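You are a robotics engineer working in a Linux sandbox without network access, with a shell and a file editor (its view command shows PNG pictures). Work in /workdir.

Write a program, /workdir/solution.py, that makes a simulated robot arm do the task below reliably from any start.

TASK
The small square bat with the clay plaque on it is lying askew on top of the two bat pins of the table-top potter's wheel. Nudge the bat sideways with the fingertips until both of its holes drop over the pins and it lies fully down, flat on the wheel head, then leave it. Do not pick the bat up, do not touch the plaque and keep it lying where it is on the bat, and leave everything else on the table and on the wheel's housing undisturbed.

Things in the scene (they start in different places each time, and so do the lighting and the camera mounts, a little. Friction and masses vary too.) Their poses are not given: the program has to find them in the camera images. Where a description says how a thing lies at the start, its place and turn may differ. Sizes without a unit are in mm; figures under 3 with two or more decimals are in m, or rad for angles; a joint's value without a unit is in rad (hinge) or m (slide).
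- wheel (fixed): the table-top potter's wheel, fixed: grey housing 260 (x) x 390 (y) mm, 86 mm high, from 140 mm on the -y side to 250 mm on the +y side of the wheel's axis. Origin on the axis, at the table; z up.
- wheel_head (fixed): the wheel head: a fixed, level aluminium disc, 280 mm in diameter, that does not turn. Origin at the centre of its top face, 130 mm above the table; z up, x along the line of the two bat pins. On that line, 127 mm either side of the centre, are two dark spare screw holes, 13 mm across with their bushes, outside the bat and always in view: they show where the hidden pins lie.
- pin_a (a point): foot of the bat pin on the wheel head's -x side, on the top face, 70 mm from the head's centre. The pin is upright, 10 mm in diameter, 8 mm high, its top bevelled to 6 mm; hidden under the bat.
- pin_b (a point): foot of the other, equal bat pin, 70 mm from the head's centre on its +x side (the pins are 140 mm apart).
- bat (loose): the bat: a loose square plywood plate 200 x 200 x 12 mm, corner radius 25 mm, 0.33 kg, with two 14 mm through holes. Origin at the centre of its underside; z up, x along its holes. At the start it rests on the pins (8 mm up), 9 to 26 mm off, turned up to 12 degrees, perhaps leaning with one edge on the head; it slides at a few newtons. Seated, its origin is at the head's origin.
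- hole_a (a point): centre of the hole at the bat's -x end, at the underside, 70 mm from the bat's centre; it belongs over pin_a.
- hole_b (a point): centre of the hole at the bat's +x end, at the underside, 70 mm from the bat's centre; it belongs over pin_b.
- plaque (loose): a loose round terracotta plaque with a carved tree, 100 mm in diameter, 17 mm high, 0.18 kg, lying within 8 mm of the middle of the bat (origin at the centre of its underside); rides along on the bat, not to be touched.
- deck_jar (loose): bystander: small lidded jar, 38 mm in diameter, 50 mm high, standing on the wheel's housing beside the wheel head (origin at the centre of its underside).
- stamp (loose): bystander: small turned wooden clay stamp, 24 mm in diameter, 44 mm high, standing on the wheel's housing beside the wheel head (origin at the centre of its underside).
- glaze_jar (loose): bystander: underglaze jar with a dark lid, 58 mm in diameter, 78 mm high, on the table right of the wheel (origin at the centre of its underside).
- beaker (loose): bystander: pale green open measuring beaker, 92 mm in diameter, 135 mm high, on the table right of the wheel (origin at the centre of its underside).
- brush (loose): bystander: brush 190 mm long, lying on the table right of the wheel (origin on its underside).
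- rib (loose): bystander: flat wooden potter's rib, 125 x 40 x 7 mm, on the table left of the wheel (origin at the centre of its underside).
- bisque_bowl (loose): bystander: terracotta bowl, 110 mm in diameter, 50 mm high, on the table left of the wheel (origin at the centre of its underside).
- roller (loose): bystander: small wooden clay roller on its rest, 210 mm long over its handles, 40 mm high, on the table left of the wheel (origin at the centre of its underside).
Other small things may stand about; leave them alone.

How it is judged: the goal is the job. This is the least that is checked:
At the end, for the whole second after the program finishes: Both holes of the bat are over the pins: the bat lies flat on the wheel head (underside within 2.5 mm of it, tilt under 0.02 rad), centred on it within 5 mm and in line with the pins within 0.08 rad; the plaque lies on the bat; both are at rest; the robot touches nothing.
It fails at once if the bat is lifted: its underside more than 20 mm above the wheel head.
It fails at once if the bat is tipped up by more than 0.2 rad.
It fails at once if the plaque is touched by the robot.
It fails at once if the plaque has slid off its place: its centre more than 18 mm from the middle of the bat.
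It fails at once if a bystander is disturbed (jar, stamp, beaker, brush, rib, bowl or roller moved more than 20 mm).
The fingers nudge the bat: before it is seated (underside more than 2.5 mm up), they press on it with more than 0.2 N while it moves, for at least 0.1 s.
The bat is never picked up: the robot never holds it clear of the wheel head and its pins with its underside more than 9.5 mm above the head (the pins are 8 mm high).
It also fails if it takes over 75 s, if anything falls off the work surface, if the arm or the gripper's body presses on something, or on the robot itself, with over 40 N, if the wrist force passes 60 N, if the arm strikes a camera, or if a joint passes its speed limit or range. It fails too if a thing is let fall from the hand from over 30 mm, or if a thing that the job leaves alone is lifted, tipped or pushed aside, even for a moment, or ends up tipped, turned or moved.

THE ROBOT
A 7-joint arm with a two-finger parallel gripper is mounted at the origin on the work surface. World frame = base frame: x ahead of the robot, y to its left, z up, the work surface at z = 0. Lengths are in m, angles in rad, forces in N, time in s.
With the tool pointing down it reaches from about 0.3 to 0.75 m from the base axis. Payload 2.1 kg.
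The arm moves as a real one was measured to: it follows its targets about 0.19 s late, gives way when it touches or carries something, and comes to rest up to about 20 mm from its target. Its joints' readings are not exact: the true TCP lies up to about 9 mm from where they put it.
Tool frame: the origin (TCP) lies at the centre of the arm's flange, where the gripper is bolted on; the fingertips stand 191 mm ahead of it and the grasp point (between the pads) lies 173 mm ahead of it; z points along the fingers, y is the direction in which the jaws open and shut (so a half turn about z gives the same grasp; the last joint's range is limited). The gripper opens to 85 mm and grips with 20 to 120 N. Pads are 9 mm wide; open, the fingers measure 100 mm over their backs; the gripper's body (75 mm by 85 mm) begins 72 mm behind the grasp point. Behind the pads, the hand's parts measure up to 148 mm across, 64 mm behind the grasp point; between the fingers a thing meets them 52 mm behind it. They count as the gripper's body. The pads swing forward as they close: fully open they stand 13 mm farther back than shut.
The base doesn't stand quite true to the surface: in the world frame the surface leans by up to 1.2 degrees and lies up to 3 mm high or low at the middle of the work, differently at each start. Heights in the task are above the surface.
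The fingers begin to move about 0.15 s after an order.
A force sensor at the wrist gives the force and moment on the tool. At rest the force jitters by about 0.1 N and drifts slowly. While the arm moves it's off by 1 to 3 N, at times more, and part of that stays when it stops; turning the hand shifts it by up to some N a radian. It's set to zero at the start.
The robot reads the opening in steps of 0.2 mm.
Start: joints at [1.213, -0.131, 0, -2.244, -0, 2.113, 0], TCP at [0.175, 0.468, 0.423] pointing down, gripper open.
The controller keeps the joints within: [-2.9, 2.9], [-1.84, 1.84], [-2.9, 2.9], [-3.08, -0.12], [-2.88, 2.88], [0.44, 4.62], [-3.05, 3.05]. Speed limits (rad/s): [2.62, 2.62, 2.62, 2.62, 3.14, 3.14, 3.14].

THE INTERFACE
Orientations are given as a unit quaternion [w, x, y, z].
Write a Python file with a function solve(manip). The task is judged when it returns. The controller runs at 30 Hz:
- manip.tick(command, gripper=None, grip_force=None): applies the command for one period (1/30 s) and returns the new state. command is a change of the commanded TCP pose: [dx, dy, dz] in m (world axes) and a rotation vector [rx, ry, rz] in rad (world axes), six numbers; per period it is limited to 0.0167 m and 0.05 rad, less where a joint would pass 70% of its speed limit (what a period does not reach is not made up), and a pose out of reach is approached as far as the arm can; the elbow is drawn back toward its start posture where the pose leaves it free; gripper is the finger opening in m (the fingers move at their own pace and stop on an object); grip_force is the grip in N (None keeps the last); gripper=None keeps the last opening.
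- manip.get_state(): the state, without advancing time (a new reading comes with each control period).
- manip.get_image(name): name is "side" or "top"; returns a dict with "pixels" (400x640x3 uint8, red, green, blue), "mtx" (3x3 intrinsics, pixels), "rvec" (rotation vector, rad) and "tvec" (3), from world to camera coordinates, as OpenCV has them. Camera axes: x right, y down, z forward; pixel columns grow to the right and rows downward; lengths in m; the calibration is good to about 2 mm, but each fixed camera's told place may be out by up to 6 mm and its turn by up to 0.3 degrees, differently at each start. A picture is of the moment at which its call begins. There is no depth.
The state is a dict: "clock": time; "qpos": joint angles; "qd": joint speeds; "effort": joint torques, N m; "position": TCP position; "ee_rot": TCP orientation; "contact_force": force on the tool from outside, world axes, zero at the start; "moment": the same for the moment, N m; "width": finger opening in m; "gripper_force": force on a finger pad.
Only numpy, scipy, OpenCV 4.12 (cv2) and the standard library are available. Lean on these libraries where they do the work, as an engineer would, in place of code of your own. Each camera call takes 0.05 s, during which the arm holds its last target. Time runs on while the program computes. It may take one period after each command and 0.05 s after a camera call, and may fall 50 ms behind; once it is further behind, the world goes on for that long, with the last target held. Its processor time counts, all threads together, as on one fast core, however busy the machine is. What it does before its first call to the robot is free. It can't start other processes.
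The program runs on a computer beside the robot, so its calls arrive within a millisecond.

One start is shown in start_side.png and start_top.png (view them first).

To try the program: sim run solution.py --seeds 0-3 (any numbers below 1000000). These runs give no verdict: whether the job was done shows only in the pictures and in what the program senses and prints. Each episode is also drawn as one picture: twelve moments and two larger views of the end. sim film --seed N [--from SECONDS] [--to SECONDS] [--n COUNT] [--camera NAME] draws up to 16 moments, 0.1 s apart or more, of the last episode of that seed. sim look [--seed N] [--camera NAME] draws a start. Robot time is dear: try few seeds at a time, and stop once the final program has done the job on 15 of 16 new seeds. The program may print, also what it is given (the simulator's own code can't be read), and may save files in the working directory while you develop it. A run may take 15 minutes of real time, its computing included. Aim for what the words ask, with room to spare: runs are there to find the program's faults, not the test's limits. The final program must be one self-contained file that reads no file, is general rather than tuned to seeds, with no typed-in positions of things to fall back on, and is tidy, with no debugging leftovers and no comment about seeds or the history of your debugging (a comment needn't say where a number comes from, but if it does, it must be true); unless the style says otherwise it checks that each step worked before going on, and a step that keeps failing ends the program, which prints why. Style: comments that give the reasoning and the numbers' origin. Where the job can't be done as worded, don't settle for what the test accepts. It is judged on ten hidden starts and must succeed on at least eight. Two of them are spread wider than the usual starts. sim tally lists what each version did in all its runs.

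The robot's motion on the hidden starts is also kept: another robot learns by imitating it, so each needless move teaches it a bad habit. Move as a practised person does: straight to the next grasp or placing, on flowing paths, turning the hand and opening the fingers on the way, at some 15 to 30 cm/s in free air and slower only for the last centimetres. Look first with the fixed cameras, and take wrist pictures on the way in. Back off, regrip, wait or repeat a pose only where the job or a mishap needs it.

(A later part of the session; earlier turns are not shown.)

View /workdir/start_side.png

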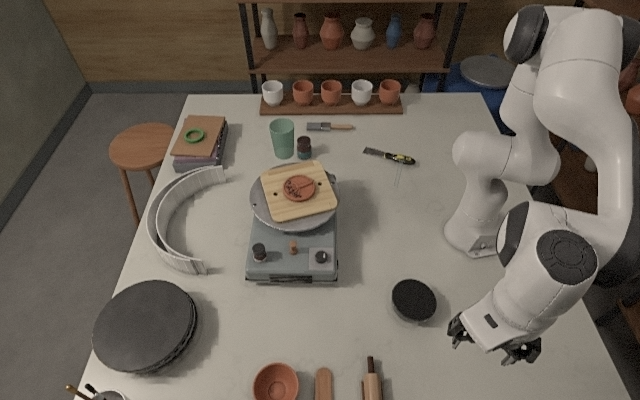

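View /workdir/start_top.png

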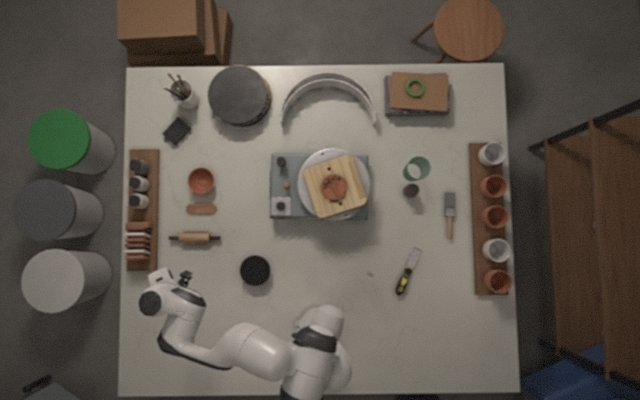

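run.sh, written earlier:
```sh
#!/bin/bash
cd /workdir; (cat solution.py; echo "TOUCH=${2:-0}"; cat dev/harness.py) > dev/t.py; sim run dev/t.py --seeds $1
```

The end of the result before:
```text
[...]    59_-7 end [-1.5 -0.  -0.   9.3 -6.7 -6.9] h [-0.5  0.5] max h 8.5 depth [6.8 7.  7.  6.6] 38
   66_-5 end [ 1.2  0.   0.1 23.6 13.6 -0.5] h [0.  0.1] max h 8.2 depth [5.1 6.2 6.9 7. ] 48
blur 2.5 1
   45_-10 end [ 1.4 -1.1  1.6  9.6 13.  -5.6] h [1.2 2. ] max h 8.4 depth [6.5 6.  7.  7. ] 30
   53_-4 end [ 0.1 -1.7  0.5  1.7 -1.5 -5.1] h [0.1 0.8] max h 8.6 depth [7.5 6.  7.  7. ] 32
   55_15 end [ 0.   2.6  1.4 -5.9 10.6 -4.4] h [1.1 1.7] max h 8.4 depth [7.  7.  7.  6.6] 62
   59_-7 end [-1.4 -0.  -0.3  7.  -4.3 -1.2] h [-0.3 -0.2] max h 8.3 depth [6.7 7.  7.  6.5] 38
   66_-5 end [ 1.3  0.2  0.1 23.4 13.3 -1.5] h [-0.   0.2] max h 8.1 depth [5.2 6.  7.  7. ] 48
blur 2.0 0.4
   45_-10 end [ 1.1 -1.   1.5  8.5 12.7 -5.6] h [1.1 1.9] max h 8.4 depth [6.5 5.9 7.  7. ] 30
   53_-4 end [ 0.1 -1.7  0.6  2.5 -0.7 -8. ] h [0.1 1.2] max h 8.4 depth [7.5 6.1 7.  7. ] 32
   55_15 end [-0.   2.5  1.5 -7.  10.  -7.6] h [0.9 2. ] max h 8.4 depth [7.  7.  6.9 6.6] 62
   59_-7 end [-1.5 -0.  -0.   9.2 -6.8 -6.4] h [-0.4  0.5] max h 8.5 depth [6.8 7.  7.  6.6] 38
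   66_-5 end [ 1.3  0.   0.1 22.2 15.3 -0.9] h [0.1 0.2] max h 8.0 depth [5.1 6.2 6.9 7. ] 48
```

```bash
cd /workdir; python3 - <<'E'
s=open('solution.py').read()
def rep(a,b):
    global s
    assert a in s,a
    s=s.replace(a,b)
rep('''        bat, caught = scene.bat, scene.caught()
        if caught.all():
            return "both holes dropped"
''','''        if scene.seated():
            return "both holes dropped"
        bat, caught = scene.bat, scene.caught()
''')
rep("or within 2 pixels of colour blur of that","or within 3 pixels of colour blur of that")
rep("distance < size + 2","distance < size + 3")
rep("can read 2 mm and 0.018 rad,","can read up to about 2 mm and 0.02 rad,")
rep("0.02 rad, as the light on its side faces changes.","0.02 rad, as the light on its sides changes.")
open('solution.py','w').write(s)
E
awk 'length>100{print FNR": "length}' solution.py; python3 dev/v3.py | cut -c1-115; sim run solution.py --seeds 2013 | grep -v drawn; sim run solution.py --seeds 3000-3007 | grep -v drawn
```

```text
0 t 0.86 0.008 0.082 [ 529.4 -119.5  130.8 1130.1    7.5    1.6] [  14.1   16.     7.2 -197.5  -58.6   -0.8] [ 0.  
1 t 0.91 0.009 0.072 [ 506.3  -41.7  129.3 2849.4   -3.5   10.2] [-13.7  17.3   7.   13.7 -62.4  -0.9] [ 0.  -0.   
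2 t 0.78 0.006 0.064 [ 531.7 -102.2  130.6 3286.6    7.    -3.1] [  11.2    5.5    7.6 -148.1  -71.    -0.9] [ 0.  
3 t 0.70 0.007 0.067 [ 533.6  -45.   131.1 1083.4   -5.7   -9.1] [-16.7  13.9   7.    0.8 -76.3  -0.5] [ 0.   0.   
4 t 0.76 0.008 0.077 [662.8 -51.3 126.4 864.   -0.7   4.7] [-16.8  -2.1   7.9   0.8  82.3  -1.6] [ 0.   0.   0.1  0
5 t 0.80 0.008 0.069 [554.6 151.6 131.3 197.2   5.7   2. ] [  -9.5  -17.7    6.8 -113.5   72.1    0.6] [ 0.  -0.   
6 t 0.84 0.008 0.082 [ 480.6  -84.9  130.  2009.4   -5.5    6. ] [-15.7  14.5   7.1 144.3 -67.3  -1. ] [ 0.1 -0.   
7 t 0.82 0.010 0.080 [ 532.5   66.6  131.5 1830.9    8.5   -6.2] [ 15.7  -1.2   8.3 -91.9 -67.8  -2.5] [ 0.1  0.   
seed 2013: ran (7.81 s, 0.21 s of it while the program computed)
  peaks (forces smoothed over 0.04 s; joint_speed as a share of its limit): {'wrist_N': 1.68, 'joint_speed': 0.21}
  printed:
    nudge 1: both holes dropped; holes 1.1 and 0.8 mm from their pins, bat 0.2 mm up, tilt 0.010 rad
    the bat is seated
1 run
seed 3000: ran (8.12 s, 0.33 s of it while the program computed)
  peaks (forces smoothed over 0.04 s; joint_speed as a share of its limit): {'wrist_N': 2.1, 'joint_speed': 0.43}
  printed:
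    nudge 1: both holes dropped; holes 2.1 and 2.0 mm from their pins, bat 0.9 mm up, tilt 0.008 rad
    the bat is seated
seed 3001: ran (20.11 s, 0.38 s of it while the program computed)
  peaks (forces smoothed over 0.04 s; joint_speed as a share of its limit): {'wrist_N': 2.02, 'joint_speed': 0.48}
  printed:
    nudge 1: the bat can't be steered from here; holes 6.1 and 9.8 mm from their pins, bat 7.6 mm up, tilt 0.074 rad
    nudge 2: the bat can't be steered from here; holes 13.3 and 2.1 mm from their pins, bat 5.3 mm up, tilt 0.037 rad
    nudge 3: both holes dropped; holes 1.0 and 2.5 mm from their pins, bat 0.6 mm up, tilt 0.007 rad
    the bat is seated
seed 3002: ran (12.66 s, 0.42 s of it while the program computed)
  peaks (forces smoothed over 0.04 s; joint_speed as a share of its limit): {'wrist_N': 11.55, 'joint_speed': 0.2}
  printed:
    nudge 1: blocked; holes 6.0 and 1.9 mm from their pins, bat 4.0 mm up, tilt 0.045 rad
    nudge 2: both holes dropped; holes 1.6 and 2.2 mm from their pins, bat -0.0 mm up, tilt 0.012 rad
    the bat is seated
seed 3003: ran (9.44 s, 0.24 s of it while the program computed)
  peaks (forces smoothed over 0.04 s; joint_speed as a share of its limit): {'wrist_N': 3.44, 'joint_speed': 0.22}
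  printed:
    nudge 1: both holes dropped; holes 1.7 and 2.4 mm from their pins, bat 1.5 mm up, tilt 0.022 rad
    the bat is seated
seed 3004: ran (8.73 s, 0.13 s of it while the program computed)
  peaks (forces smoothed over 0.04 s; joint_speed as a share of its limit): {'wrist_N': 4.76, 'joint_speed': 0.21}
  printed:
    nudge 1: both holes dropped; holes 3.6 and 2.7 mm from their pins, bat 0.4 mm up, tilt 0.006 rad
    the bat is seated
seed 3005: ran (13.71 s, 0.17 s of it while the program computed)
  peaks (forces smoothed over 0.04 s; joint_speed as a share of its limit): {'wrist_N': 2.61, 'joint_speed': 0.34}
  printed:
    nudge 1: the bat can't be steered from here; holes 2.4 and 3.2 mm from their pins, bat 3.6 mm up, tilt 0.031 rad
    nudge 2: both holes dropped; holes 3.4 and 1.9 mm from their pins, bat 2.9 mm up, tilt 0.026 rad
    the bat is seated
seed 3006: ran (11.31 s, 0.24 s of it while the program computed)
  peaks (forces smoothed over 0.04 s; joint_speed as a share of its limit): {'wrist_N': 3.66, 'joint_speed': 0.19}
  printed:
    nudge 1: both holes dropped; holes 1.5 and 2.9 mm from their pins, bat -2.5 mm up, tilt 0.033 rad
    nudge 2: both holes dropped; holes 1.2 and 1.6 mm from their pins, bat -1.9 mm up, tilt 0.017 rad
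    the bat is seated
seed 3007: ran (8.23 s, 0.13 s of it while the program computed)
  peaks (forces smoothed over 0.04 s; joint_speed as a share of its limit): {'wrist_N': 11.27, 'joint_speed': 0.2}
  printed:
    nudge 1: both holes dropped; holes 2.6 and 1.4 mm from their pins, bat 0.3 mm up, tilt 0.014 rad
    the bat is seated
8 run
```

```bash
cd /workdir; mv data/r_* data/old/; for s in 3001-3003 3005-3006; do dev/run.sh $s 0 | grep -v -e drawn -e peaks; done; for f in data/r_*; do echo $f; python3 dev/show.py $f; done; python3 dev/cmp.py; python3 dev/replay.py | grep -e data -e start -e end
```

View /tmp/z.png

```text
seed 3001: ran (19.63 s, 0.13 s of it while the program computed)
  printed:
    nudge 1: the bat can't be steered from here; holes 6.5 and 9.8 mm from their pins, bat 7.7 mm up, tilt 0.073 rad
    nudge 2: the bat can't be steered from here; holes 14.1 and 2.2 mm from their pins, bat 5.3 mm up, tilt 0.037 rad
    nudge 3: both holes dropped; holes 1.0 and 2.4 mm from their pins, bat 0.6 mm up, tilt 0.008 rad
    the bat is seated
    head [ 594.8  -51.5  130.9 2161.7    8.    -2.7] bat0 [ -11.7    4.7    7.6 -202.2  -69.6   -1.5] sighted [-3.5  1.2 -4.6] t 18.3
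    data/r_59_-5.pkl
seed 3002: ran (9.53 s, 0.17 s of it while the program computed)
  printed:
    nudge 1: the bat can't be steered from here; holes 2.2 and 1.7 mm from their pins, bat -0.2 mm up, tilt 0.008 rad
    the bat is seated
    head [ 533.4    8.6  131.  1395.9    1.3    1.3] bat0 [  12.7   15.5    7.  -156.6  -72.8    0.4] sighted [-5.8  2.1 -5.6] t 8.2
    data/r_53_1.pkl
seed 3003: ran (9.34 s, 0.14 s of it while the program computed)
  printed:
    nudge 1: both holes dropped; holes 1.6 and 2.4 mm from their pins, bat 1.3 mm up, tilt 0.020 rad
    the bat is seated
    head [498.8  13.8 131.1 428.1  -5.3   5.4] bat0 [ 12.7  17.7   6.8  41.5 -70.8  -0.9] sighted [-1.9  2.3 -5.4] t 8.0
    data/r_50_1.pkl
3 run
seed 3005: ran (10.67 s, 0.14 s of it while the program computed)
  printed:
    nudge 1: both holes dropped; holes 2.4 and 2.7 mm from their pins, bat 2.8 mm up, tilt 0.025 rad
    the bat is seated
    head [ 522.5  -18.2  128.4 2839.7   -2.6    9.8] bat0 [-17.2  -9.9   7.5 175.7  46.3  -2.5] sighted [-0.9 -2.9 -7.8] t 9.4
    data/r_52_-2.pkl
seed 3006: ran (8.83 s, 0.2 s of it while the program computed)
  printed:
    nudge 1: both holes dropped; holes 1.0 and 2.7 mm from their pins, bat -2.2 mm up, tilt 0.028 rad
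    the bat is seated
    head [ 616.   -77.9  127.7 1571.6    1.3   -1.5] bat0 [  9.6  17.2   6.9 -66.5 -64.5  -2. ] sighted [-5.3 -4.4 -6.7] t 7.5
    data/r_62_-8.pkl
2 run
data/r_50_1.pkl
3.54 push holes [12.8 14.7 12.6 20.7] h [8.  7.9] tx -75 hand [ 98.4 113.9   7.4 898.3] err [ 1.3 -0.7 -1.6] gap [19.7 17.7] F [0.3 0.4 0.4] m0.14 b sw-43 104ms
3.77 push holes [12.8 14.6 12.7 20.7] h [8.  7.9] tx -76 hand [ 93.7 109.6   8.  902.2] err [1.6 0.4 0.5] gap [14.9 13.5] F [ 0.6  0.3 -0.2] m0.15 b sw-43 105ms
4.01 push holes [12.9 14.7 12.7 20.7] h [8. 8.] tx -76 hand [ 85.3 100.3   6.3 898.6] err [-1.7 -3.3 -0.5] gap [5.9 4.8] F [-0.  -0.6  0.1] m0.16 b sw-43 94ms
4.24 push holes [12.7 14.7 12.5 20.9] h [8. 8.] tx -69 hand [ 83.7  99.8   6.5 901.9] err [0.8 0.8 0. ] gap [4.6 4.1] F [ 0.9  0.5 -0.3] m0.16 b sw-44 99ms
4.47 push holes [ 9.7 13.4  9.6 18.5] h [7.9 8.1] tx -67 hand [ 81.1  96.9   6.5 903. ] err [1.8 1.7 0.3] gap [4.6 3.2] F [ 0.3  1.1 -0.1] m0.15 b sw-36 107ms
4.71 push holes [ 3.5 10.8  3.5 13.2] h [8.  7.9] tx -72 hand [ 76.1  90.7   6.7 899.8] err [-0.3 -0.4  0.6] gap [4.6 1.8] F [0.2 0.8 0.1] m0.08 a sw60 107ms
4.94 push holes [ 1.9 10.2  1.9 10.8] h [8.1 7.9] tx -77 hand [ 75.2  87.2   6.6 894.1] err [ 0.5 -0.3  0.6] gap [4.5 0.6] F [0.8 0.6 0.1] m-0.03 b sw-64 120ms
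5.17 push holes [ 1.2  9.8  1.2 11.2] h [8.1 7.9] tx -79 hand [ 73.4  87.1   6.3 918.4] err [0.6 0.8 0.3] gap [ 4.5 -0.7] F [0.  0.7 0.3] m-0.03 b sw-70 94ms
5.41 push holes [-0.9  9.3 -0.9  8.4] h [8. 8.] tx -78 hand [ 72.8  83.6   6.3 893.5] err [-1.3  0.7  0.3] gap [ 4.5 -1. ] F [ 0.4  1.3 -0.4] m-0.35 a sw-60 114ms
5.64 push holes [-1.2  8.6 -1.3  4.1] h [8.  7.9] tx -73 hand [ 74.2  78.3   6.5 867.1] err [-1.5 -0.5  0.5] gap [ 4.3 -1.9] F [-0.7  0.2  0.3] m-0.40 a sw-60 112ms
5.88 push holes [-1.1  7.8 -1.4 -1.5] h [8.  2.4] tx -10 hand [ 76.8  73.1   6.3 856.4] err [ 0.1 -0.7  0.3] gap [ 5.1 -2.1] F [-0.6  0.9  0.6] m0.11 b sw67 80ms
6.11 push holes [-0.5  7.  -0.8 -2.3] h [8.  1.9] tx -10 hand [ 77.5  71.6   6.2 841.8] err [0.7 1.3 0.2] gap [ 4.8 -2.3] F [-1.3  1.8  1.3] m0.11 b sw66 100ms
6.34 push holes [-0.4  5.9 -0.6 -2.3] h [8.5 1.8] tx  -3 hand [ 77.6  72.4   6.1 877.1] err [3.2 1.9 0.1] gap [ 6.  -2.5] F [-0.1  2.   1.1] m0.11 b sw59 90ms
6.58 push holes [-0.4 -0.8 -0.4 -2.8] h [3.5 2.1] tx -32 hand [ 73.7  71.9   5.5 916.2] err [ 1.9  0.8 -0.5] gap [ 5.1 -2.6] F [ 0.7  1.4 -0.4] m0.11 b sw14 108ms
6.81 push holes [-0.6 -1.3 -0.6 -2.5] h [2.4 1.8] tx -29 hand [ 70.8  74.1   5.8 975.1] err [ 1.2  2.1 -0.2] gap [ 4.3 -2.8] F [1.  2.4 0.3] m0.13 b sw8 103ms
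7.94 with holes [-0.4 -1.6 -0.4 -2.4] h [0.6 2. ] tx -17 hand [ 83.3  87.4  77.9 980.6] err [1.  0.8 8. ] gap [16.7 10.4] F [ 0.2 -0.7  1.8] m0.27 a sw6 75ms
data/r_52_-2.pkl
4.64 push holes [-15.9 -23.2 -18.2   2. ] h [7.5 8.3] tx  39 hand [ -139.9   -29.4     7.1 -2964.2] err [-0.9 -0.8 -2.2] gap [19.  19.4] F [4.9 2.8 0.1] m0.15 a sw-181 90ms
4.88 push holes [-16.2 -23.4 -18.5   1.5] h [7.8 8.3] tx  38 hand [ -134.4   -25.3     8.6 -2964.9] err [-1.2 -1.3  0.9] gap [12.6 12.8] F [5.4 2.4 1.5] m0.15 a sw-179 102ms
5.11 push holes [-15.2 -21.5 -16.9   0.8] h [7.9 8.2] tx  38 hand [ -127.4   -17.2     7.6 -2967.6] err [-0.   2.1  0.7] gap [6.6 5.3] F [5.6 2.1 0.2] m0.14 a sw-160 104ms
5.34 push holes [-12.5 -20.6 -14.   -0.4] h [7.7 8. ] tx  41 hand [ -124.6   -16.5     7.7 -2968.6] err [-1.4 -1.2  1.2] gap [7.3 4.7] F [6.3 2.  0.2] m0.13 b sw-91 98ms
5.58 push holes [-10.4 -16.9 -11.2  -2.5] h [7.6 7.9] tx  42 hand [ -121.6   -11.9     7.8 -3005.6] err [-1.1 -1.1  1.5] gap [7. 4.] F [6.2 3.1 1.6] m0.11 b sw-26 94ms
5.81 push holes [ -7.6 -14.9  -8.1  -2.7] h [7.8 8.1] tx  43 hand [ -118.7    -8.      7.7 -3023.9] err [-1.5 -0.6  1.6] gap [6.8 3.9] F [7.1 2.4 1.5] m0.09 b sw30 111ms
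6.04 push holes [ -2.9 -14.2  -3.4  -2.4] h [7.9 8. ] tx  42 hand [ -114.7    -6.5     7.8 -3027.8] err [-0.9  0.   1.8] gap [7.3 4.6] F [6.8 1.9 1.2] m-0.06 b sw30 119ms
6.28 push holes [  1.1 -14.5   0.3   0.3] h [7.8 2.9] tx -19 hand [ -110.5    -9.2     5.8 -3015.4] err [ 1.3 -0.9 -0.2] gap [6.7 4.9] F [6.  1.6 1.3] m0.24 b sw-106 99ms
6.51 push holes [  1.2 -14.5   0.3   0.8] h [7.8 2.1] tx -20 hand [ -110.6    -9.4     5.7 -3004.7] err [ 0.2 -1.3 -0.3] gap [7.2 4.7] F [6.  3.4 0.5] m0.24 b sw-110 107ms
6.74 push holes [  2.2 -12.7   1.6   0.4] h [8. 3.] tx -23 hand [ -110.     -4.      4.9 -3032.3] err [ 0.4 -0.3 -1.1] gap [6.9 5.4] F [ 6.3  3.1 -0.2] m0.25 b sw-94 116ms
6.97 push holes [ 2.3 -9.5  2.  -0.3] h [8.  3.3] tx -23 hand [ -109.6     2.3     5.  -3064.8] err [ 0.4  1.  -1. ] gap [6.5 5.5] F [ 5.3  2.7 -0.3] m0.26 b sw-66 97ms
7.21 push holes [ 2.3 -6.8  2.2 -0.7] h [8. 4.] tx -23 hand [ -109.2     6.3     4.9 -3090.6] err [ 0.3  0.2 -1.1] gap [6.2 5.6] F [ 6.4  2.6 -0.4] m0.26 b sw-44 107ms
7.44 push holes [ 2.6 -4.4  2.5 -1.8] h [8.9 4.8] tx -24 hand [ -108.8    10.3     4.8 -3110. ] err [ 0.1  0.5 -1.2] gap [6.7 5.5] F [ 6.8  2.7 -1. ] m0.26 b sw-18 116ms
7.67 push holes [ 2.1 -1.9  2.1 -2.7] h [3.5 5.3] tx -27 hand [ -108.1    13.2     5.  -3125.6] err [ 0.3  0.6 -1. ] gap [6.3 4.3] F [ 5.6  2.4 -0.2] m0.05 a sw6 110ms
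7.91 push holes [ 1.9 -1.1  1.9 -1.8] h [2.1 4.6] tx -27 hand [ -107.3    14.8     5.9 -3134.6] err [ 0.7  0.9 -0.1] gap [4.8 3.7] F [5.3 2.3 0.3] m0.05 a sw5 86ms
8.14 push holes [ 2.2 -1.6  2.2 -1.7] h [2.3 4.2] tx -23 hand [ -108.5    13.5     6.1 -3088. ] err [-1.   1.   0.1] gap [8.2 3.2] F [ 7.3  1.2 -0.2] m0.05 a sw1 98ms
9.28 with holes [ 2.3 -0.7  2.3 -1.5] h [1.6 4. ] tx -18 hand [ -120.2     3.8    78.2 -3083.6] err [-1.  -1.1  8.2] gap [20.4 14.5] F [5.1 2.9 2. ] m0.08 a sw6 108ms
data/r_53_1.pkl
3.30 push holes [13.8 26.5 12.1  4.4] h [8.  7.9] tx -87 hand [   84.6   128.      7.3 -1752.8] err [-0.4  0.1 -2.2] gap [18.5 22.3] F [-2.   0.8 -0.2] m0.15 a sw159 93ms
3.53 push holes [13.9 26.5 12.1  4.5] h [7.9 8. ] tx -86 hand [   77.7   121.9     9.4 -1749.4] err [-1.9 -0.9  1.6] gap [11.2 13.5] F [-1.4  0.4  0.5] m0.15 a sw158 90ms
3.77 push holes [13.8 26.6 12.   4.5] h [7.8 8. ] tx -84 hand [   71.1   116.8     7.8 -1751.3] err [-3.3 -0.9  0.9] gap [5.2 5.5] F [-2.1  0.6 -0.1] m0.15 a sw159 80ms
4.00 push holes [13.8 26.5 12.1  4.5] h [7.9 7.9] tx -89 hand [   69.9   114.3     6.1 -1749.4] err [-0.5  0.4 -0.4] gap [2.5 2.9] F [-1.6  0.9  0.1] m0.15 a sw158 118ms
4.23 push holes [13.5 26.1 11.8  4.4] h [8.  8.4] tx -98 hand [   65.2   110.3     7.1 -1749.7] err [-1.5 -0.1  0.9] gap [-1.8 -2.7] F [-2.6  2.3 -0.5] m0.15 a sw156 107ms
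4.47 push holes [11.7 25.2  9.9  2.6] h [8.  8.5] tx -98 hand [   63.7   108.4     6.7 -1747.3] err [0.7 1.5 0.5] gap [-2.6 -2.7] F [-3.   2.3  0.4] m0.15 a sw162 102ms
4.70 push holes [ 6.3 23.   4.2 -1.1] h [8.3 8.1] tx -84 hand [   59.5   103.7     6.8 -1744.3] err [ 0.6 -0.3  0.7] gap [-4.3 -2.9] F [-2.5  1.9  0. ] m-0.01 a sw151 112ms
4.93 push holes [ 2.4 17.1  0.9 -2.9] h [7.9 6.8] tx -82 hand [   53.2   101.6     6.7 -1707.6] err [-0.7 -1.4  0.6] gap [-4.4 -2.4] F [-4.3  2.   2.3] m-0.11 a sw108 100ms
5.17 push holes [ 2.  12.   1.1 -3.6] h [7.9 7. ] tx -80 hand [   50.1   100.8     6.5 -1668.3] err [ 0.8 -0.5  0.5] gap [-4.2 -1.6] F [-6.   1.3  3.2] m-0.01 a sw84 109ms
5.40 push holes [ 1.7  4.5  1.4 -3.8] h [6.9 7. ] tx -82 hand [   44.4    98.9     6.4 -1630.2] err [-0.7 -0.6  0.4] gap [-4.1 -2.8] F [-6.   1.4  3.2] m-0.01 a sw7 92ms
5.63 push holes [ 1.6  1.3  1.5 -3.5] h [5.8 6.4] tx -74 hand [   41.4    98.3     6.6 -1600.8] err [-1.   0.1  0.3] gap [-4.5 -3. ] F [-7.   0.6  4.8] m-0.16 a sw-60 92ms
5.87 push holes [ 1.6  1.3  1.5 -3.5] h [5.3 6.2] tx -75 hand [   41.6    98.3     6.7 -1607.1] err [-0.7  2.3 -0.4] gap [-4.2 -3.3] F [-6.3 -0.1  3. ] m-0.13 a sw-60 79ms
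6.10 push holes [ 1.5  3.7  1.3 -3.5] h [6.4 6.4] tx -83 hand [   43.3    98.4     6.5 -1630.2] err [-0.4  5.3 -1. ] gap [-4.3 -3.8] F [-8.6  0.6  2.3] m-0.01 a sw0 101ms
6.33 push holes [ 1.3  6.5  0.9 -4.4] h [7.6 7.2] tx -89 hand [   46.     98.      5.9 -1655.9] err [ 1.3  6.7 -1.8] gap [-4.5 -3.8] F [-11.2   0.9   4.4] m-0.01 a sw39 85ms
6.57 push holes [ 1.2  5.2  0.9 -4.6] h [7.1 6.9] tx -91 hand [   45.4    97.8     5.9 -1650. ] err [ 1.8  5.3 -2. ] gap [-4.2 -3.6] F [-10.9   1.7   3.6] m-0.01 a sw26 86ms
6.80 push holes [ 1.2  2.6  1.1 -4.4] h [6.2 7. ] tx -81 hand [   43.1    97.6     6.6 -1629.1] err [ 0.6  3.4 -1.4] gap [-4.2 -3.6] F [-7.9  2.1  2.1] m-0.01 a sw-15 102ms
7.03 push holes [ 1.2  2.6  1.  -4.4] h [4.9 7. ] tx -69 hand [   42.8    97.4     8.2 -1624.6] err [0.7 2.5 0.2] gap [-4.5 -3.6] F [-7.9  2.   2.5] m-0.20 a sw50 81ms
8.13 with holes [ 0.2  2.2  0.2 -1.7] h [-0.  -0.4] tx  -7 hand [   55.5   106.9    77.8 -1624.4] err [ 1.8 -1.   8. ] gap [4.3 9.7] F [-2.   0.6  2. ] m0.21 b sw28 98ms
data/r_59_-5.pkl
5.17 push holes [-10.2  18.5 -13.1  -9.6] h [7.8 8. ] tx -71 hand [-138.3   10.9    6.8 -196.9] err [-1.2  2.  -2.2] gap [20.2 20.6] F [ 3.3 -0.2 -0.7] m0.13 a sw151 95ms
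5.40 push holes [-10.3  18.4 -13.1  -9.4] h [7.9 7.9] tx -72 hand [-130.6    0.8    7.3 -201.1] err [ 0.7 -3.5 -0.3] gap [10.9 10.8] F [ 3.7  0.6 -0.1] m0.14 a sw150 88ms
5.63 push holes [ -9.8  18.2 -12.6  -9.6] h [7.8 7.8] tx -69 hand [-124.2   -1.8    6.1 -198.1] err [ 1.5 -1.7 -0.7] gap [4.5 4.6] F [ 4.2 -0.1  0.5] m0.14 a sw150 97ms
5.87 push holes [ -8.4  17.2 -11.   -9.9] h [7.8 7.8] tx -69 hand [-123.1   -3.2    6.4 -200.2] err [-1.7  0.4 -0. ] gap [5.2 4.7] F [ 3.8 -1.2 -0.4] m0.13 a sw146 92ms
6.10 push holes [ -2.7  12.8  -4.8 -11.3] h [7.7 7.8] tx -70 hand [-118.1   -7.5    6.4 -195.4] err [-0.1 -0.3  0.2] gap [7.3 5.2] F [ 3.9 -1.1  0.9] m0.03 a sw108 107ms
6.33 push holes [ -0.4  10.3  -2.1 -11.5] h [7.8 8. ] tx -76 hand [-114.4  -12.     5.9 -163.9] err [ 1.8 -0.1 -0.2] gap [5.3 4.6] F [3.9 0.  0.3] m0.00 a sw78 69ms
6.57 push holes [  0.    9.1  -1.4 -11.1] h [7.5 8. ] tx -77 hand [-113.5  -15.8    7.3 -135.8] err [1.4 0.9 1.2] gap [4.1 4.9] F [ 3.2 -0.2  0.1] m-0.39 a sw72 75ms
6.80 push holes [ 0.7  6.7 -0.3 -9.9] h [7.1 7.9] tx -72 hand [-112.1  -22.2    7.3 -110.3] err [ 1.5 -1.1  1.3] gap [4.1 4.5] F [ 4.   0.3 -0.4] m-0.70 a sw119 79ms
7.90 with holes [ 0.9  6.5 -0.1 -9.8] h [7.2 7.9] tx -73 hand [-121.8  -14.2   78.2 -110.2] err [ 1.2 -0.7  8.5] gap [14.6 15.2] F [4.7 1.5 1.4] m-0.73 a sw117 103ms
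10.53 push holes [  1.2   6.6   0.2 -10. ] h [4.8 7.9] tx -69 hand [    0.3  -126.8     8.4 -1682.4] err [-1.9 -1.  -1.1] gap [19.7 19. ] F [-2.5  2.1  0.2] m-0.03 b sw30 105ms
10.77 push holes [  1.3   6.4   0.4 -10. ] h [4.8 8. ] tx -68 hand [    5.2  -121.2     7.3 -1684.7] err [-1.2 -1.4 -0.5] gap [13.2 12.9] F [-2.8  2.   0.2] m-0.02 b sw30 81ms
11.00 push holes [ 1.5  6.9  0.6 -9.1] h [7.8 8.4] tx -60 hand [   11.9  -112.9     7.2 -1685.8] err [1.1 0.8 0.3] gap [4.8 4.9] F [-2.9  2.2  0.3] m-0.02 b sw29 98ms
11.23 push holes [ 3.2  9.5  2.4 -5.8] h [8.  8.8] tx -54 hand [   14.2  -110.      6.9 -1683.9] err [ 0.3 -0.6  0.4] gap [4.7 5.1] F [-1.8  2.9  0.2] m-0.06 b sw-30 107ms
11.47 push holes [ 2.6 10.7  2.3  1. ] h [8.  3.3] tx  -1 hand [   16.1  -107.      6.  -1689.1] err [ 1.5 -0.2 -0.2] gap [4.4 8.9] F [-3.3  2.8  0.4] m-0.01 b sw69 104ms
11.70 push holes [ 2.3 13.8  1.8  1.4] h [8.  3.1] tx  -1 hand [   13.4  -104.9     5.9 -1701.8] err [-0.6  0.7 -0.2] gap [4.1 8. ] F [-2.7  2.3  0.4] m-0.01 b sw89 96ms
11.93 push holes [ 2.4 13.9  1.8  1.5] h [7.9 3.1] tx  -1 hand [   16.8  -106.8     5.4 -1678.8] err [ 0.3 -0.3 -0.7] gap [6.9 8.6] F [-2.9  1.4  0. ] m0.00 b sw89 93ms
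12.17 push holes [ 2.5 13.7  2.   1.5] h [7.9 3.2] tx  -4 hand [   21.6  -109.2     5.7 -1641.5] err [ 1.6 -1.4 -0.3] gap [10.4  8.9] F [-2.6  2.2  0.4] m0.01 b sw87 106ms
12.40 push holes [ 2.4 13.9  1.8  1.4] h [7.9 3.1] tx  -7 hand [   23.1  -108.6     6.1 -1613.8] err [-0.5  0.5  0.1] gap [11.1  6.9] F [-2.5  1.7 -0. ] m-0.00 b sw89 102ms
12.63 push holes [ 2.2 14.2  1.6  1.4] h [7.8 2.8] tx   3 hand [   28.7  -111.4     5.5 -1583.4] err [ 1.4 -1.1 -0.5] gap [14.9  8.6] F [-2.8  1.6 -0.3] m-0.04 b sw91 84ms
13.77 with holes [ 2.  14.   1.5  1.6] h [7.9 2.8] tx  -1 hand [   20.8  -124.3    78.3 -1587.6] err [ 0.  -1.7  8.4] gap [28.2 21.6] F [-2.4  1.5  1.8] m0.01 b sw89 142ms
15.93 push holes [ 2.1 14.1  1.5  1.6] h [8.1 2.8] tx  -1 hand [    1.7   133.4     7.6 -1659.6] err [ 1.   1.9 -1.9] gap [20. 20.] F [-3.3  1.7 -0.4] m0.43 b sw90 101ms
16.17 push holes [ 2.2 14.2  1.6  1.5] h [8.1 2.9] tx   3 hand [   -1.6   124.4    10.3 -1656.2] err [ 1.9 -1.   2.5] gap [10.5 11. ] F [-3.3  2.7  0.7] m0.43 b sw91 96ms
16.40 push holes [ 2.3 14.3  1.7  1.4] h [8.2 3.1] tx   5 hand [   -8.6   117.7     6.  -1657. ] err [-1.2 -1.7 -0.9] gap [3.1 3.7] F [-2.6  1.9 -0.6] m0.46 b sw92 95ms
16.63 push holes [ 1.5 12.2  1.   0.4] h [7.9 2.5] tx   4 hand [  -11.5   115.1     4.5 -1657.8] err [-1.1  0.1 -2. ] gap [2.5 2.2] F [-4.   1.8 -0.2] m0.46 b sw84 105ms
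16.87 push holes [ 1.   9.3  0.6 -2.3] h [7.8 2.7] tx   9 hand [  -12.8   111.7     6.4 -1653.4] err [0.5 0.3 0.2] gap [1.7 1.7] F [-4.   2.1 -0.3] m0.46 b sw83 95ms
17.10 push holes [-0.5  2.2 -0.6 -2.2] h [-1.4 -0.9] tx  17 hand [  -17.4   108.8     6.  -1616.5] err [-0.7  0.3 -0.1] gap [3.9 2.6] F [-3.6  1.7  0.4] m-0.01 a sw31 77ms
18.23 with holes [ 0.8 -0.6  0.8 -2.3] h [0.  1.1] tx  -4 hand [   -9.6   119.3    76.4 -1616.3] err [ 0.3 -0.9  6.5] gap [17.2 14.1] F [-3.5  1.9  0.5] m-0.04 a sw12 70ms
data/r_62_-8.pkl
4.00 push holes [ 9.8 21.9  9.5 12.8] h [7.8 8. ] tx -65 hand [   69.2   136.9     7.6 -1653.9] err [-0.1  0.9 -2.1] gap [19.  22.6] F [0.9 1.8 0.2] m0.16 b sw65 115ms
4.23 push holes [ 9.8 21.9  9.5 12.7] h [7.8 8. ] tx -67 hand [   64.3   129.5    10.7 -1653.7] err [-0.2 -0.8  2.8] gap [11.3 13.8] F [1.  1.1 0.3] m0.16 a sw66 119ms
4.47 push holes [ 9.9 21.9  9.6 12.7] h [7.7 8. ] tx -71 hand [   55.7   123.3     6.6 -1655.5] err [-4.  -1.4 -0.4] gap [4.7 4.5] F [ 1.2  0.9 -0.2] m0.15 a sw66 107ms
4.70 push holes [ 9.9 22.   9.6 12.7] h [7.7 8.1] tx -67 hand [   57.2   119.2     5.  -1652.5] err [ 1.  -1.3 -1.5] gap [0.5 1.4] F [ 1.5  1.6 -0.1] m0.16 a sw67 101ms
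4.93 push holes [ 8.  20.1  7.7 11.4] h [7.9 8.8] tx -65 hand [   53.5   116.5     5.9 -1651.9] err [ 0.6 -0.1 -0.3] gap [-0.8 -0.6] F [-0.1  3.1 -0.2] m0.16 a sw62 121ms
5.17 push holes [ 4.6 17.   4.3  8.1] h [7.7 8.8] tx -75 hand [   50.1   113.1     5.8 -1649.1] err [ 0.7  0.3 -0.3] gap [-1.1 -0.6] F [0.2 2.9 0.4] m0.15 b sw63 114ms
5.40 push holes [ 1.1 11.2  0.9  3.9] h [7.7 7. ] tx -81 hand [   45.3   108.8     5.6 -1627.9] err [-0.4 -0.5 -0.5] gap [-1.4 -0. ] F [0.  2.4 0.1] m0.14 b sw-15 76ms
5.63 push holes [-1.1  5.7 -1.2  0.3] h [ 5.9 -0.8] tx -41 hand [   42.    104.7     8.5 -1609.2] err [-1.4 -1.6  2.4] gap [-1.7  0.2] F [-0.   1.5  2.6] m0.26 b sw39 109ms
5.87 push holes [-1.1  5.6 -1.3 -0. ] h [ 6.2 -2.1] tx -20 hand [   44.5   104.8     7.1 -1618.8] err [ 0.9 -0.3  1.1] gap [-0.8  1.2] F [ 1.3  1.6 -0.2] m0.25 b sw40 91ms
6.10 push holes [-1.1  2.9 -1.1 -0.7] h [ 5.1 -2. ] tx   7 hand [   42.6   105.1     4.8 -1601.3] err [ 1.2  1.1 -1.2] gap [0.3 2.3] F [0.3 2.9 0.8] m0.25 b sw26 109ms
6.33 push holes [-0.5 -0.6 -0.6 -2.9] h [-1.9 -3.6] tx  25 hand [   35.9   102.1     7.1 -1569.2] err [-2.9 -0.9  1.1] gap [-1.4  0.8] F [1.4 1.9 0.1] m0.27 b sw16 109ms
7.43 with holes [-0.7 -0.7 -0.7 -2.6] h [-1.2 -3.2] tx  24 hand [   46.5   112.6    77.3 -1567.9] err [ 1.1 -0.9  7.6] gap [ 9.1 14. ] F [1.4 1.5 1.8] m0.24 b sw13 123ms
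blur 1.0 1
   50_1 end [ -0.5  -2.2   0.6  -6.2 -11.4  -6.7] h [0.1 1. ] max h 9.1 depth [6.5 6.9 7.2 7. ] 38
   52_-2 end [  2.1  -1.7   3.7  -4.8 -15.  -19.2] h [2.3 4.9] max h 9.5 depth [6.7 7.  7.  6.6] 40
   53_1 end [  0.3   0.3  -0.1 -29.3  -8.    0.6] h [-0.  -0.1] max h 8.6 depth [6.7 6.8 7.  7. ] 42
   59_-5 end [  0.8  -1.6   0.7 -10.6  -6.4 -10.3] h [-0.   1.4] max h 9.1 depth [6.1 7.  7.  6.7] 60
   62_-8 end [ -0.7  -1.7  -0.4 -10.3  19.2   4.7] h [-0.1 -0.7] max h 8.8 depth [5. 7. 7. 7.] 30
blur 1.5 1
   50_1 end [ -0.4  -2.1   1.   -6.8 -14.5  -9.2] h [0.3 1.6] max h 8.4 depth [6.4 6.9 7.2 7. ] 38
   52_-2 end [  2.3  -1.1   3.   -8.6 -16.2 -18.8] h [1.6 4.2] max h 9.6 depth [6.5 7.  7.  6.6] 40
   53_1 end [  0.2   0.3  -0.  -27.8  -7.    1.8] h [ 0.1 -0.2] max h 8.6 depth [6.7 6.8 7.  7. ] 42
   59_-5 end [  0.8  -1.6   0.7 -11.2  -5.1  -8.5] h [0.  1.2] max h 9.0 depth [6.  7.  7.  6.7] 60
   62_-8 end [ -0.6  -1.7  -1.5 -13.3  21.   10.7] h [-0.7 -2.2] max h 8.9 depth [4.8 6.9 7.  7. ] 30
blur 2.0 1
   50_1 end [ -0.4  -2.    1.3  -5.9 -16.7 -10.3] h [0.6 2. ] max h 8.5 depth [6.4 7.  7.1 7. ] 38
   52_-2 end [  2.3  -1.1   2.8  -6.1 -18.4 -17.4] h [1.6 4. ] max h 8.9 depth [6.4 7.  7.  6.7] 40
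   53_1 end [  0.2   0.2  -0.2 -27.6  -7.2   2.3] h [-0.  -0.4] max h 8.5 depth [6.6 6.7 7.  7. ] 42
   59_-5 end [  0.8  -1.5   0.6 -12.1  -3.7  -7.4] h [0.  1.1] max h 8.8 depth [6.1 7.  7.  6.7] 60
   62_-8 end [ -0.7  -1.6  -2.2 -13.4  24.2  14.3] h [-1.2 -3.2] max h 8.8 depth [4.8 6.9 7.  7. ] 30
blur 2.5 1
   50_1 end [ -0.4  -1.9   1.7  -6.3 -19.7 -10.4] h [1.  2.4] max h 9.0 depth [6.5 7.3 7.1 7. ] 38
   52_-2 end [  2.5  -1.7   2.8   4.2 -17.5 -18.1] h [1.4 4. ] max h 8.4 depth [6.2 7.  7.  6.2] 40
   53_1 end [  0.2   0.2  -0.5 -27.2  -8.6   3. ] h [-0.3 -0.7] max h 8.4 depth [6.7 6.7 7.  7. ] 42
   59_-5 end [  0.9  -1.4   0.5 -12.4  -0.9  -6.3] h [0.1 0.9] max h 8.7 depth [6.  7.  7.  6.7] 60
   62_-8 end [ -0.5  -1.5  -2.3 -14.2  28.   10.9] h [-1.5 -3. ] max h 8.8 depth [4.9 6.8 7.  7. ] 30
blur 2.0 0.4
   50_1 end [ -0.4  -1.9   1.8  -7.6 -20.4 -15.6] h [0.7 2.9] max h 8.7 depth [6.4 7.  7.1 7. ] 38
   52_-2 end [  2.6  -2.    3.9  -5.  -19.8 -22.1] h [2.3 5.4] max h 9.1 depth [6.4 7.  7.  6.7] 40
   53_1 end [  0.2   0.2   0.3 -27.3   2.5   0.7] h [0.3 0.2] max h 8.3 depth [6.6 6.7 7.  7. ] 42
   59_-5 end [  0.8  -1.4   0.5 -12.1  -3.5  -5.8] h [0.1 0.9] max h 8.8 depth [6.1 7.  7.  6.7] 60
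   62_-8 end [ -0.7  -1.8  -2.1 -13.   36.   14.9] h [-1.  -3.1] max h 8.4 depth [4.8 6.9 7.  7. ] 30
data/r_50_1.pkl [6.4 7.  7.1 7. ] [498.8  13.8 131.1 428.1  -5.3   5.4] [ 12.7  17.7   6.8  41.5 -70.8  -0.9]
  start top [-0.4 -1.9 -0.6 -1.3]
  start side [ 0.4  0.   0.7 -0.5]
  end top [-0.7  0.  -1.   0. ] [ 8  0 10 13]
  end side [0.2 0.  0.5 0. ] [ 4 13  8  0]
data/r_52_-2.pkl [6.4 7.  7.  6.7] [ 522.5  -18.2  128.4 2839.7   -2.6    9.8] [-17.2  -9.9   7.5 175.7  46.3  -2.5]
  start top [ 1.5 -0.2  1.1 -0.3]
  start side [0.3 0.  0.7 0. ]
  end top [0. 0. 0. 0.] [0 0 0 0]
  end side [0.2 0.  0.2 0. ] [13 13 13 13]
data/r_53_1.pkl [6.6 6.7 7.  7. ] [ 533.4    8.6  131.  1395.9    1.3    1.3] [  12.7   15.5    7.  -156.6  -72.8    0.4]
  start top [-1.4 -0.7 -0.9 -0.5]
  start side [-0.   0.1 -0.4  0. ]
  end top [-0.   0.6 -0.3 -0. ] [ 6  3 13 13]
  end side [-0.2  0.  -0.   0.2] [13  0  7 13]
data/r_59_-5.pkl [6.1 7.  7.  6.7] [ 594.8  -51.5  130.9 2161.7    8.    -2.7] [ -11.7    4.7    7.6 -202.2  -69.6   -1.5]
  start top [-0.3 -0.4 -0.4 -0.2]
  start side [0.2 0.5 0.5 0.4]
  end top [-0.8  0.  -0.2  0.5] [ 7  0  5 13]
  end side [ 0.2  0.4 -0.2 -0.1] [13 13 13 13]
data/r_62_-8.pkl [4.8 6.9 7.  7. ] [ 616.   -77.9  127.7 1571.6    1.3   -1.5] [  9.6  17.2   6.9 -66.5 -64.5  -2. ]
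  start top [-0.3  0.4  0.   0. ]
  start side [0.5 0.4 0.3 0.7]
  end top [ 0.1  4.  -0.1  1.4] [ 6  2 13 13]
  end side [-0.1 -3.8  0.5 -0.8] [13  1  9 13]
```

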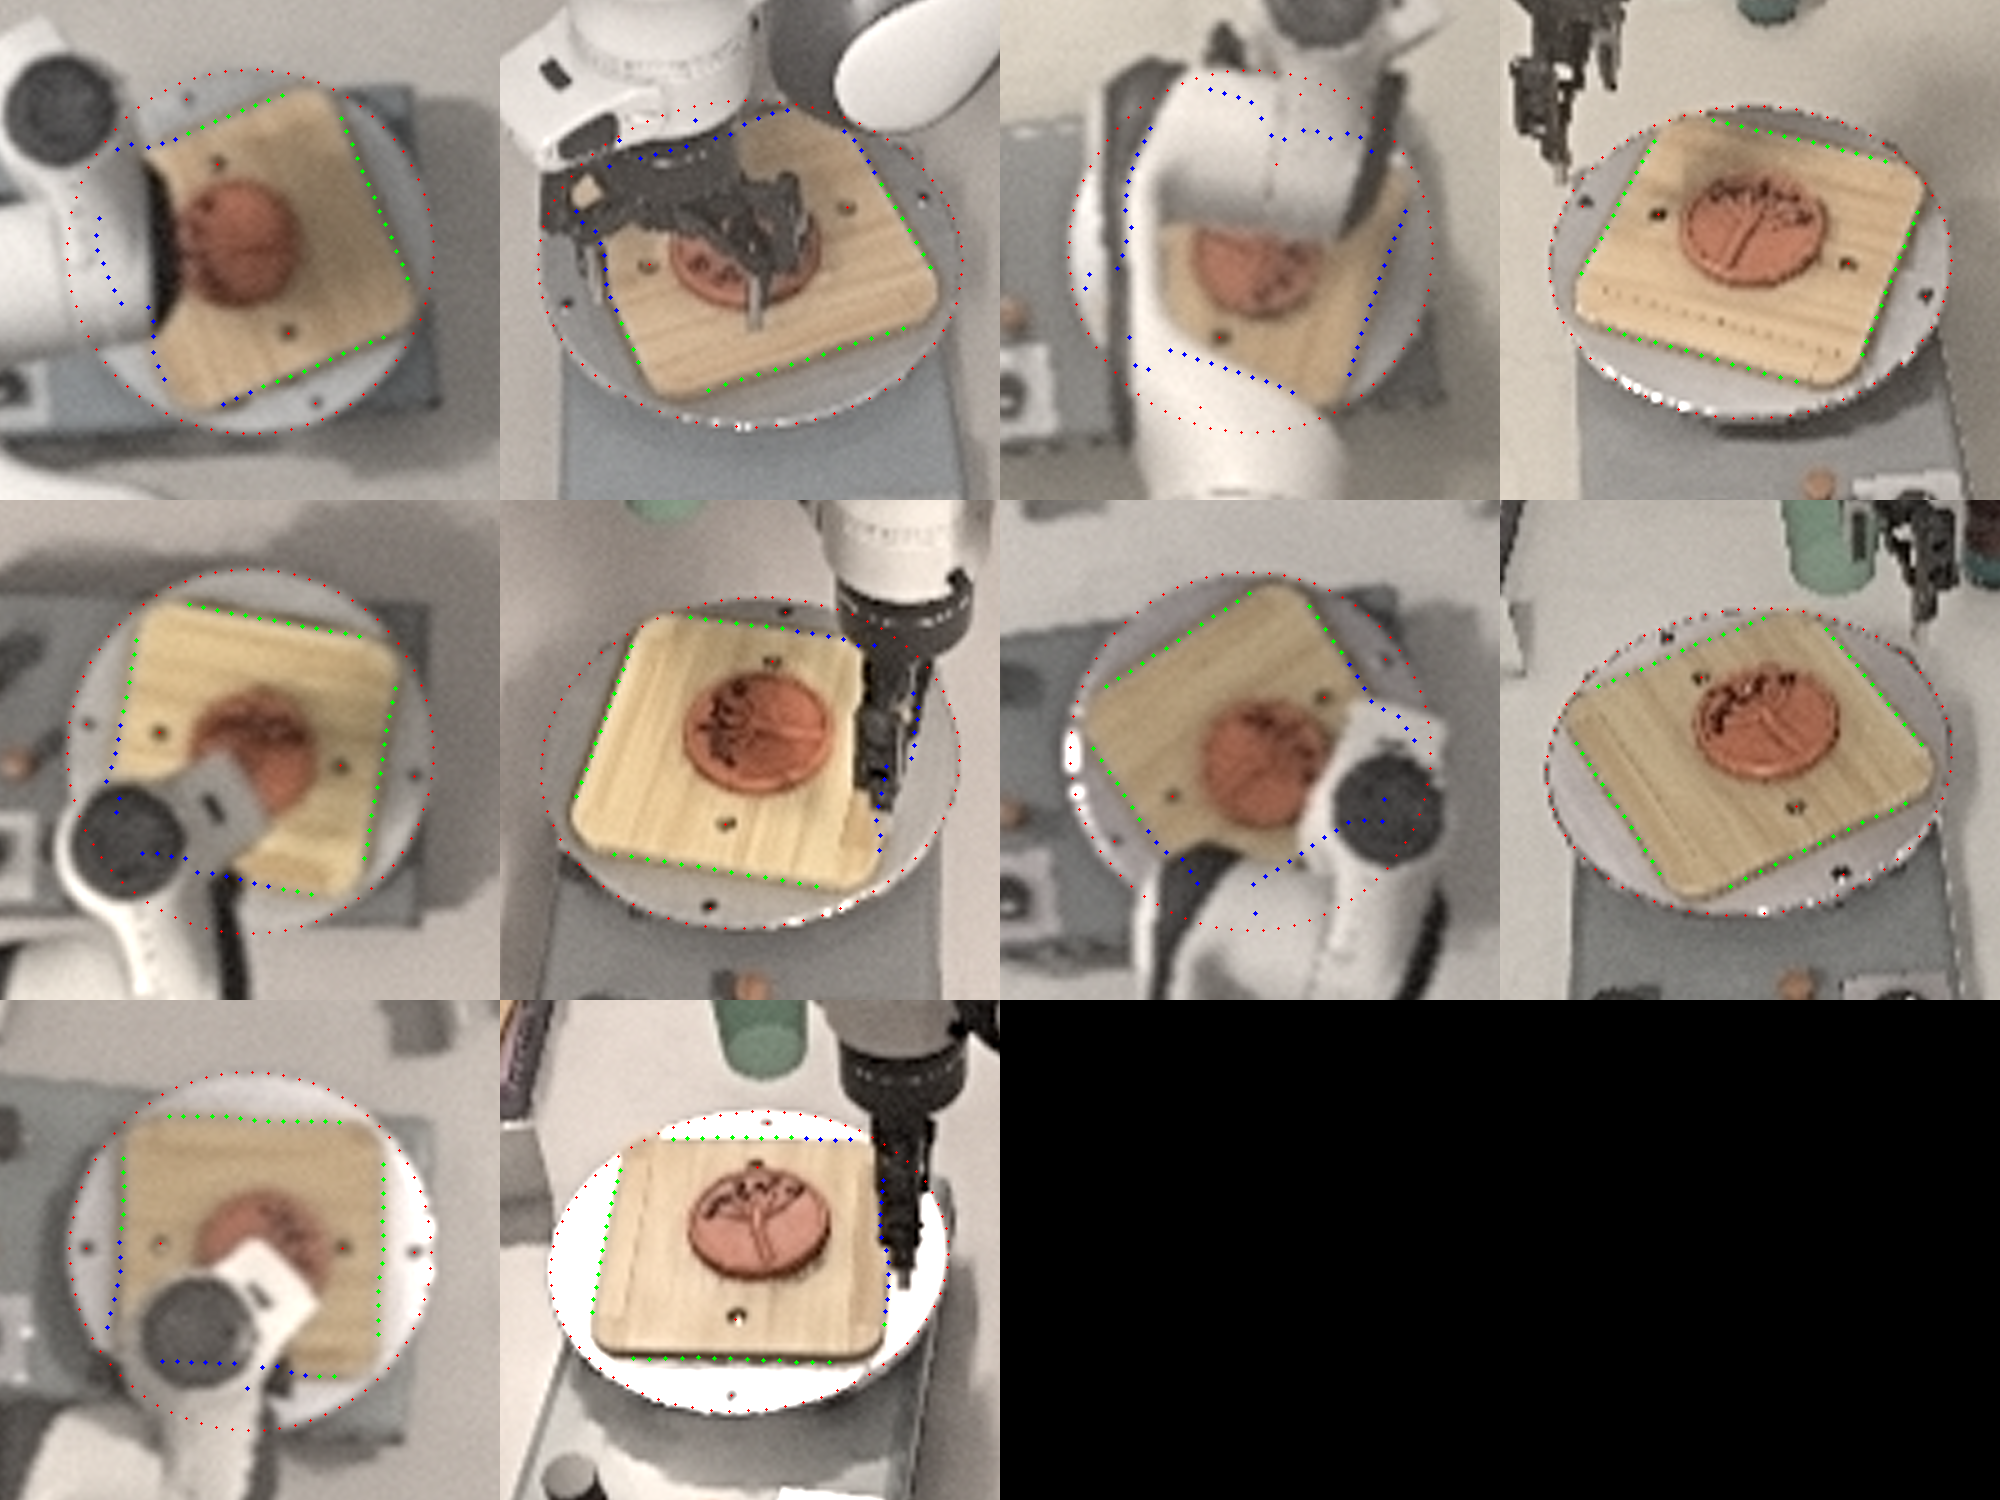

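```bash
cd /workdir; python3 - <<'E'
s=open('solution.py').read()
def rep(a,b):
    global s
    assert a in s,a
    s=s.replace(a,b)
rep("blur = 2.0 if wood","blur = 1.5 if wood")
rep('''def heights(bat):''','''def misses(bat):
    """How far each hole is from its pin."""
    return np.linalg.norm(holes(bat) - PINS, axis=1)


def heights(bat):''')
rep("away = np.linalg.norm(holes(self.bat) - PINS, axis=1) > 0.007\n            give = np.where(away, 0.0007, 0.01)","give = np.where(misses(self.bat) > 0.007, 0.0007, 0.01)")
rep("        off = np.linalg.norm(holes(scene.bat) - PINS, axis=1)\n","        off = misses(scene.bat)\n")
a=s.index("        off = np.linalg.norm(holes(self.bat) - PINS, axis=1)\n");b=s.index("# ---------------------------------------------------------------- where and how")
s=s[:a]+'''        return (misses(self.bat) < 0.005) & (heights(self.bat) < 0.0055)

    def seated(self):
        """Whether the bat is fully down, rather than at rest in one of its other ways.

        With one end on its pin it tilts 0.047 rad along the pins; on both pins it is 8 mm up
        and leans some 0.07 rad across them. The limits lie about halfway to those, since with
        an edge hidden by the arm a flat bat can read 3 mm and 0.02 rad.
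        """
        z, _, across, along = self.bat[2:]
        return self.caught().all() and z < 0.0045 and abs(along) < 0.025 and abs(across) < 0.04


'''+s[b:]
rep("hole = heights(bat).argmin()","hole = np.where(caught, heights(bat), np.inf).argmin()")
rep("    still, stirred = None, False\n","    still, stirred, felt = None, False, np.zeros(2, bool)\n")
rep('''        bat, caught = scene.bat, scene.caught()
''','''        bat = scene.bat
        # Friction at the fingertips can keep a hole from sinking past its pin's bevel. That is
        # felt as a resistance above sliding, and the bat falls as soon as it is let go.
        pressed = np.hypot(*load[:2]) > 3.5
        felt = (felt & (misses(bat) < 0.0055)) | (pressed & (misses(bat) < 0.0042))
        caught = scene.caught() | felt
        if pressed and caught.all():
            return "both holes met their pins"
''')
rep("if merit < (-0.03 if caught.any() else -0.45):","if merit < (0.01 if caught.any() else -0.45):")
rep("# Give up only when far outside the cautious model: no lever left, or a move that pulls.","# Give up on a lever too short to swing the bat, or a move far outside the cautious model.")
open('solution.py','w').write(s)
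E
awk 'length>100{print FNR": "length}' solution.py; sed -i 's/# Give up on a lever too short to swing the bat, or a move far outside the cautious model./# Give up on too short a lever, or on a move far outside the cautious model./' solution.py
sim run solution.py --seeds 3002 | grep -v drawn; sim run solution.py --seeds 3005-3006 | grep -v drawn
```

```text
seed 3002: ran (8.15 s, 0.15 s of it while the program computed)
  peaks (forces smoothed over 0.04 s; joint_speed as a share of its limit): {'wrist_N': 8.59, 'joint_speed': 0.2}
  printed:
    nudge 1: both holes met their pins; holes 2.2 and 2.0 mm from their pins, bat 0.1 mm up, tilt 0.009 rad
    the bat is seated
1 run
seed 3005: ran (10.71 s, 0.17 s of it while the program computed)
  peaks (forces smoothed over 0.04 s; joint_speed as a share of its limit): {'wrist_N': 2.59, 'joint_speed': 0.22}
  printed:
    nudge 1: both holes dropped; holes 2.3 and 2.8 mm from their pins, bat 2.8 mm up, tilt 0.024 rad
    the bat is seated
seed 3006: ran (8.87 s, 0.24 s of it while the program computed)
  peaks (forces smoothed over 0.04 s; joint_speed as a share of its limit): {'wrist_N': 3.43, 'joint_speed': 0.19}
  printed:
    nudge 1: both holes dropped; holes 2.4 and 2.9 mm from their pins, bat -2.3 mm up, tilt 0.029 rad
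    the bat is seated
2 run
```

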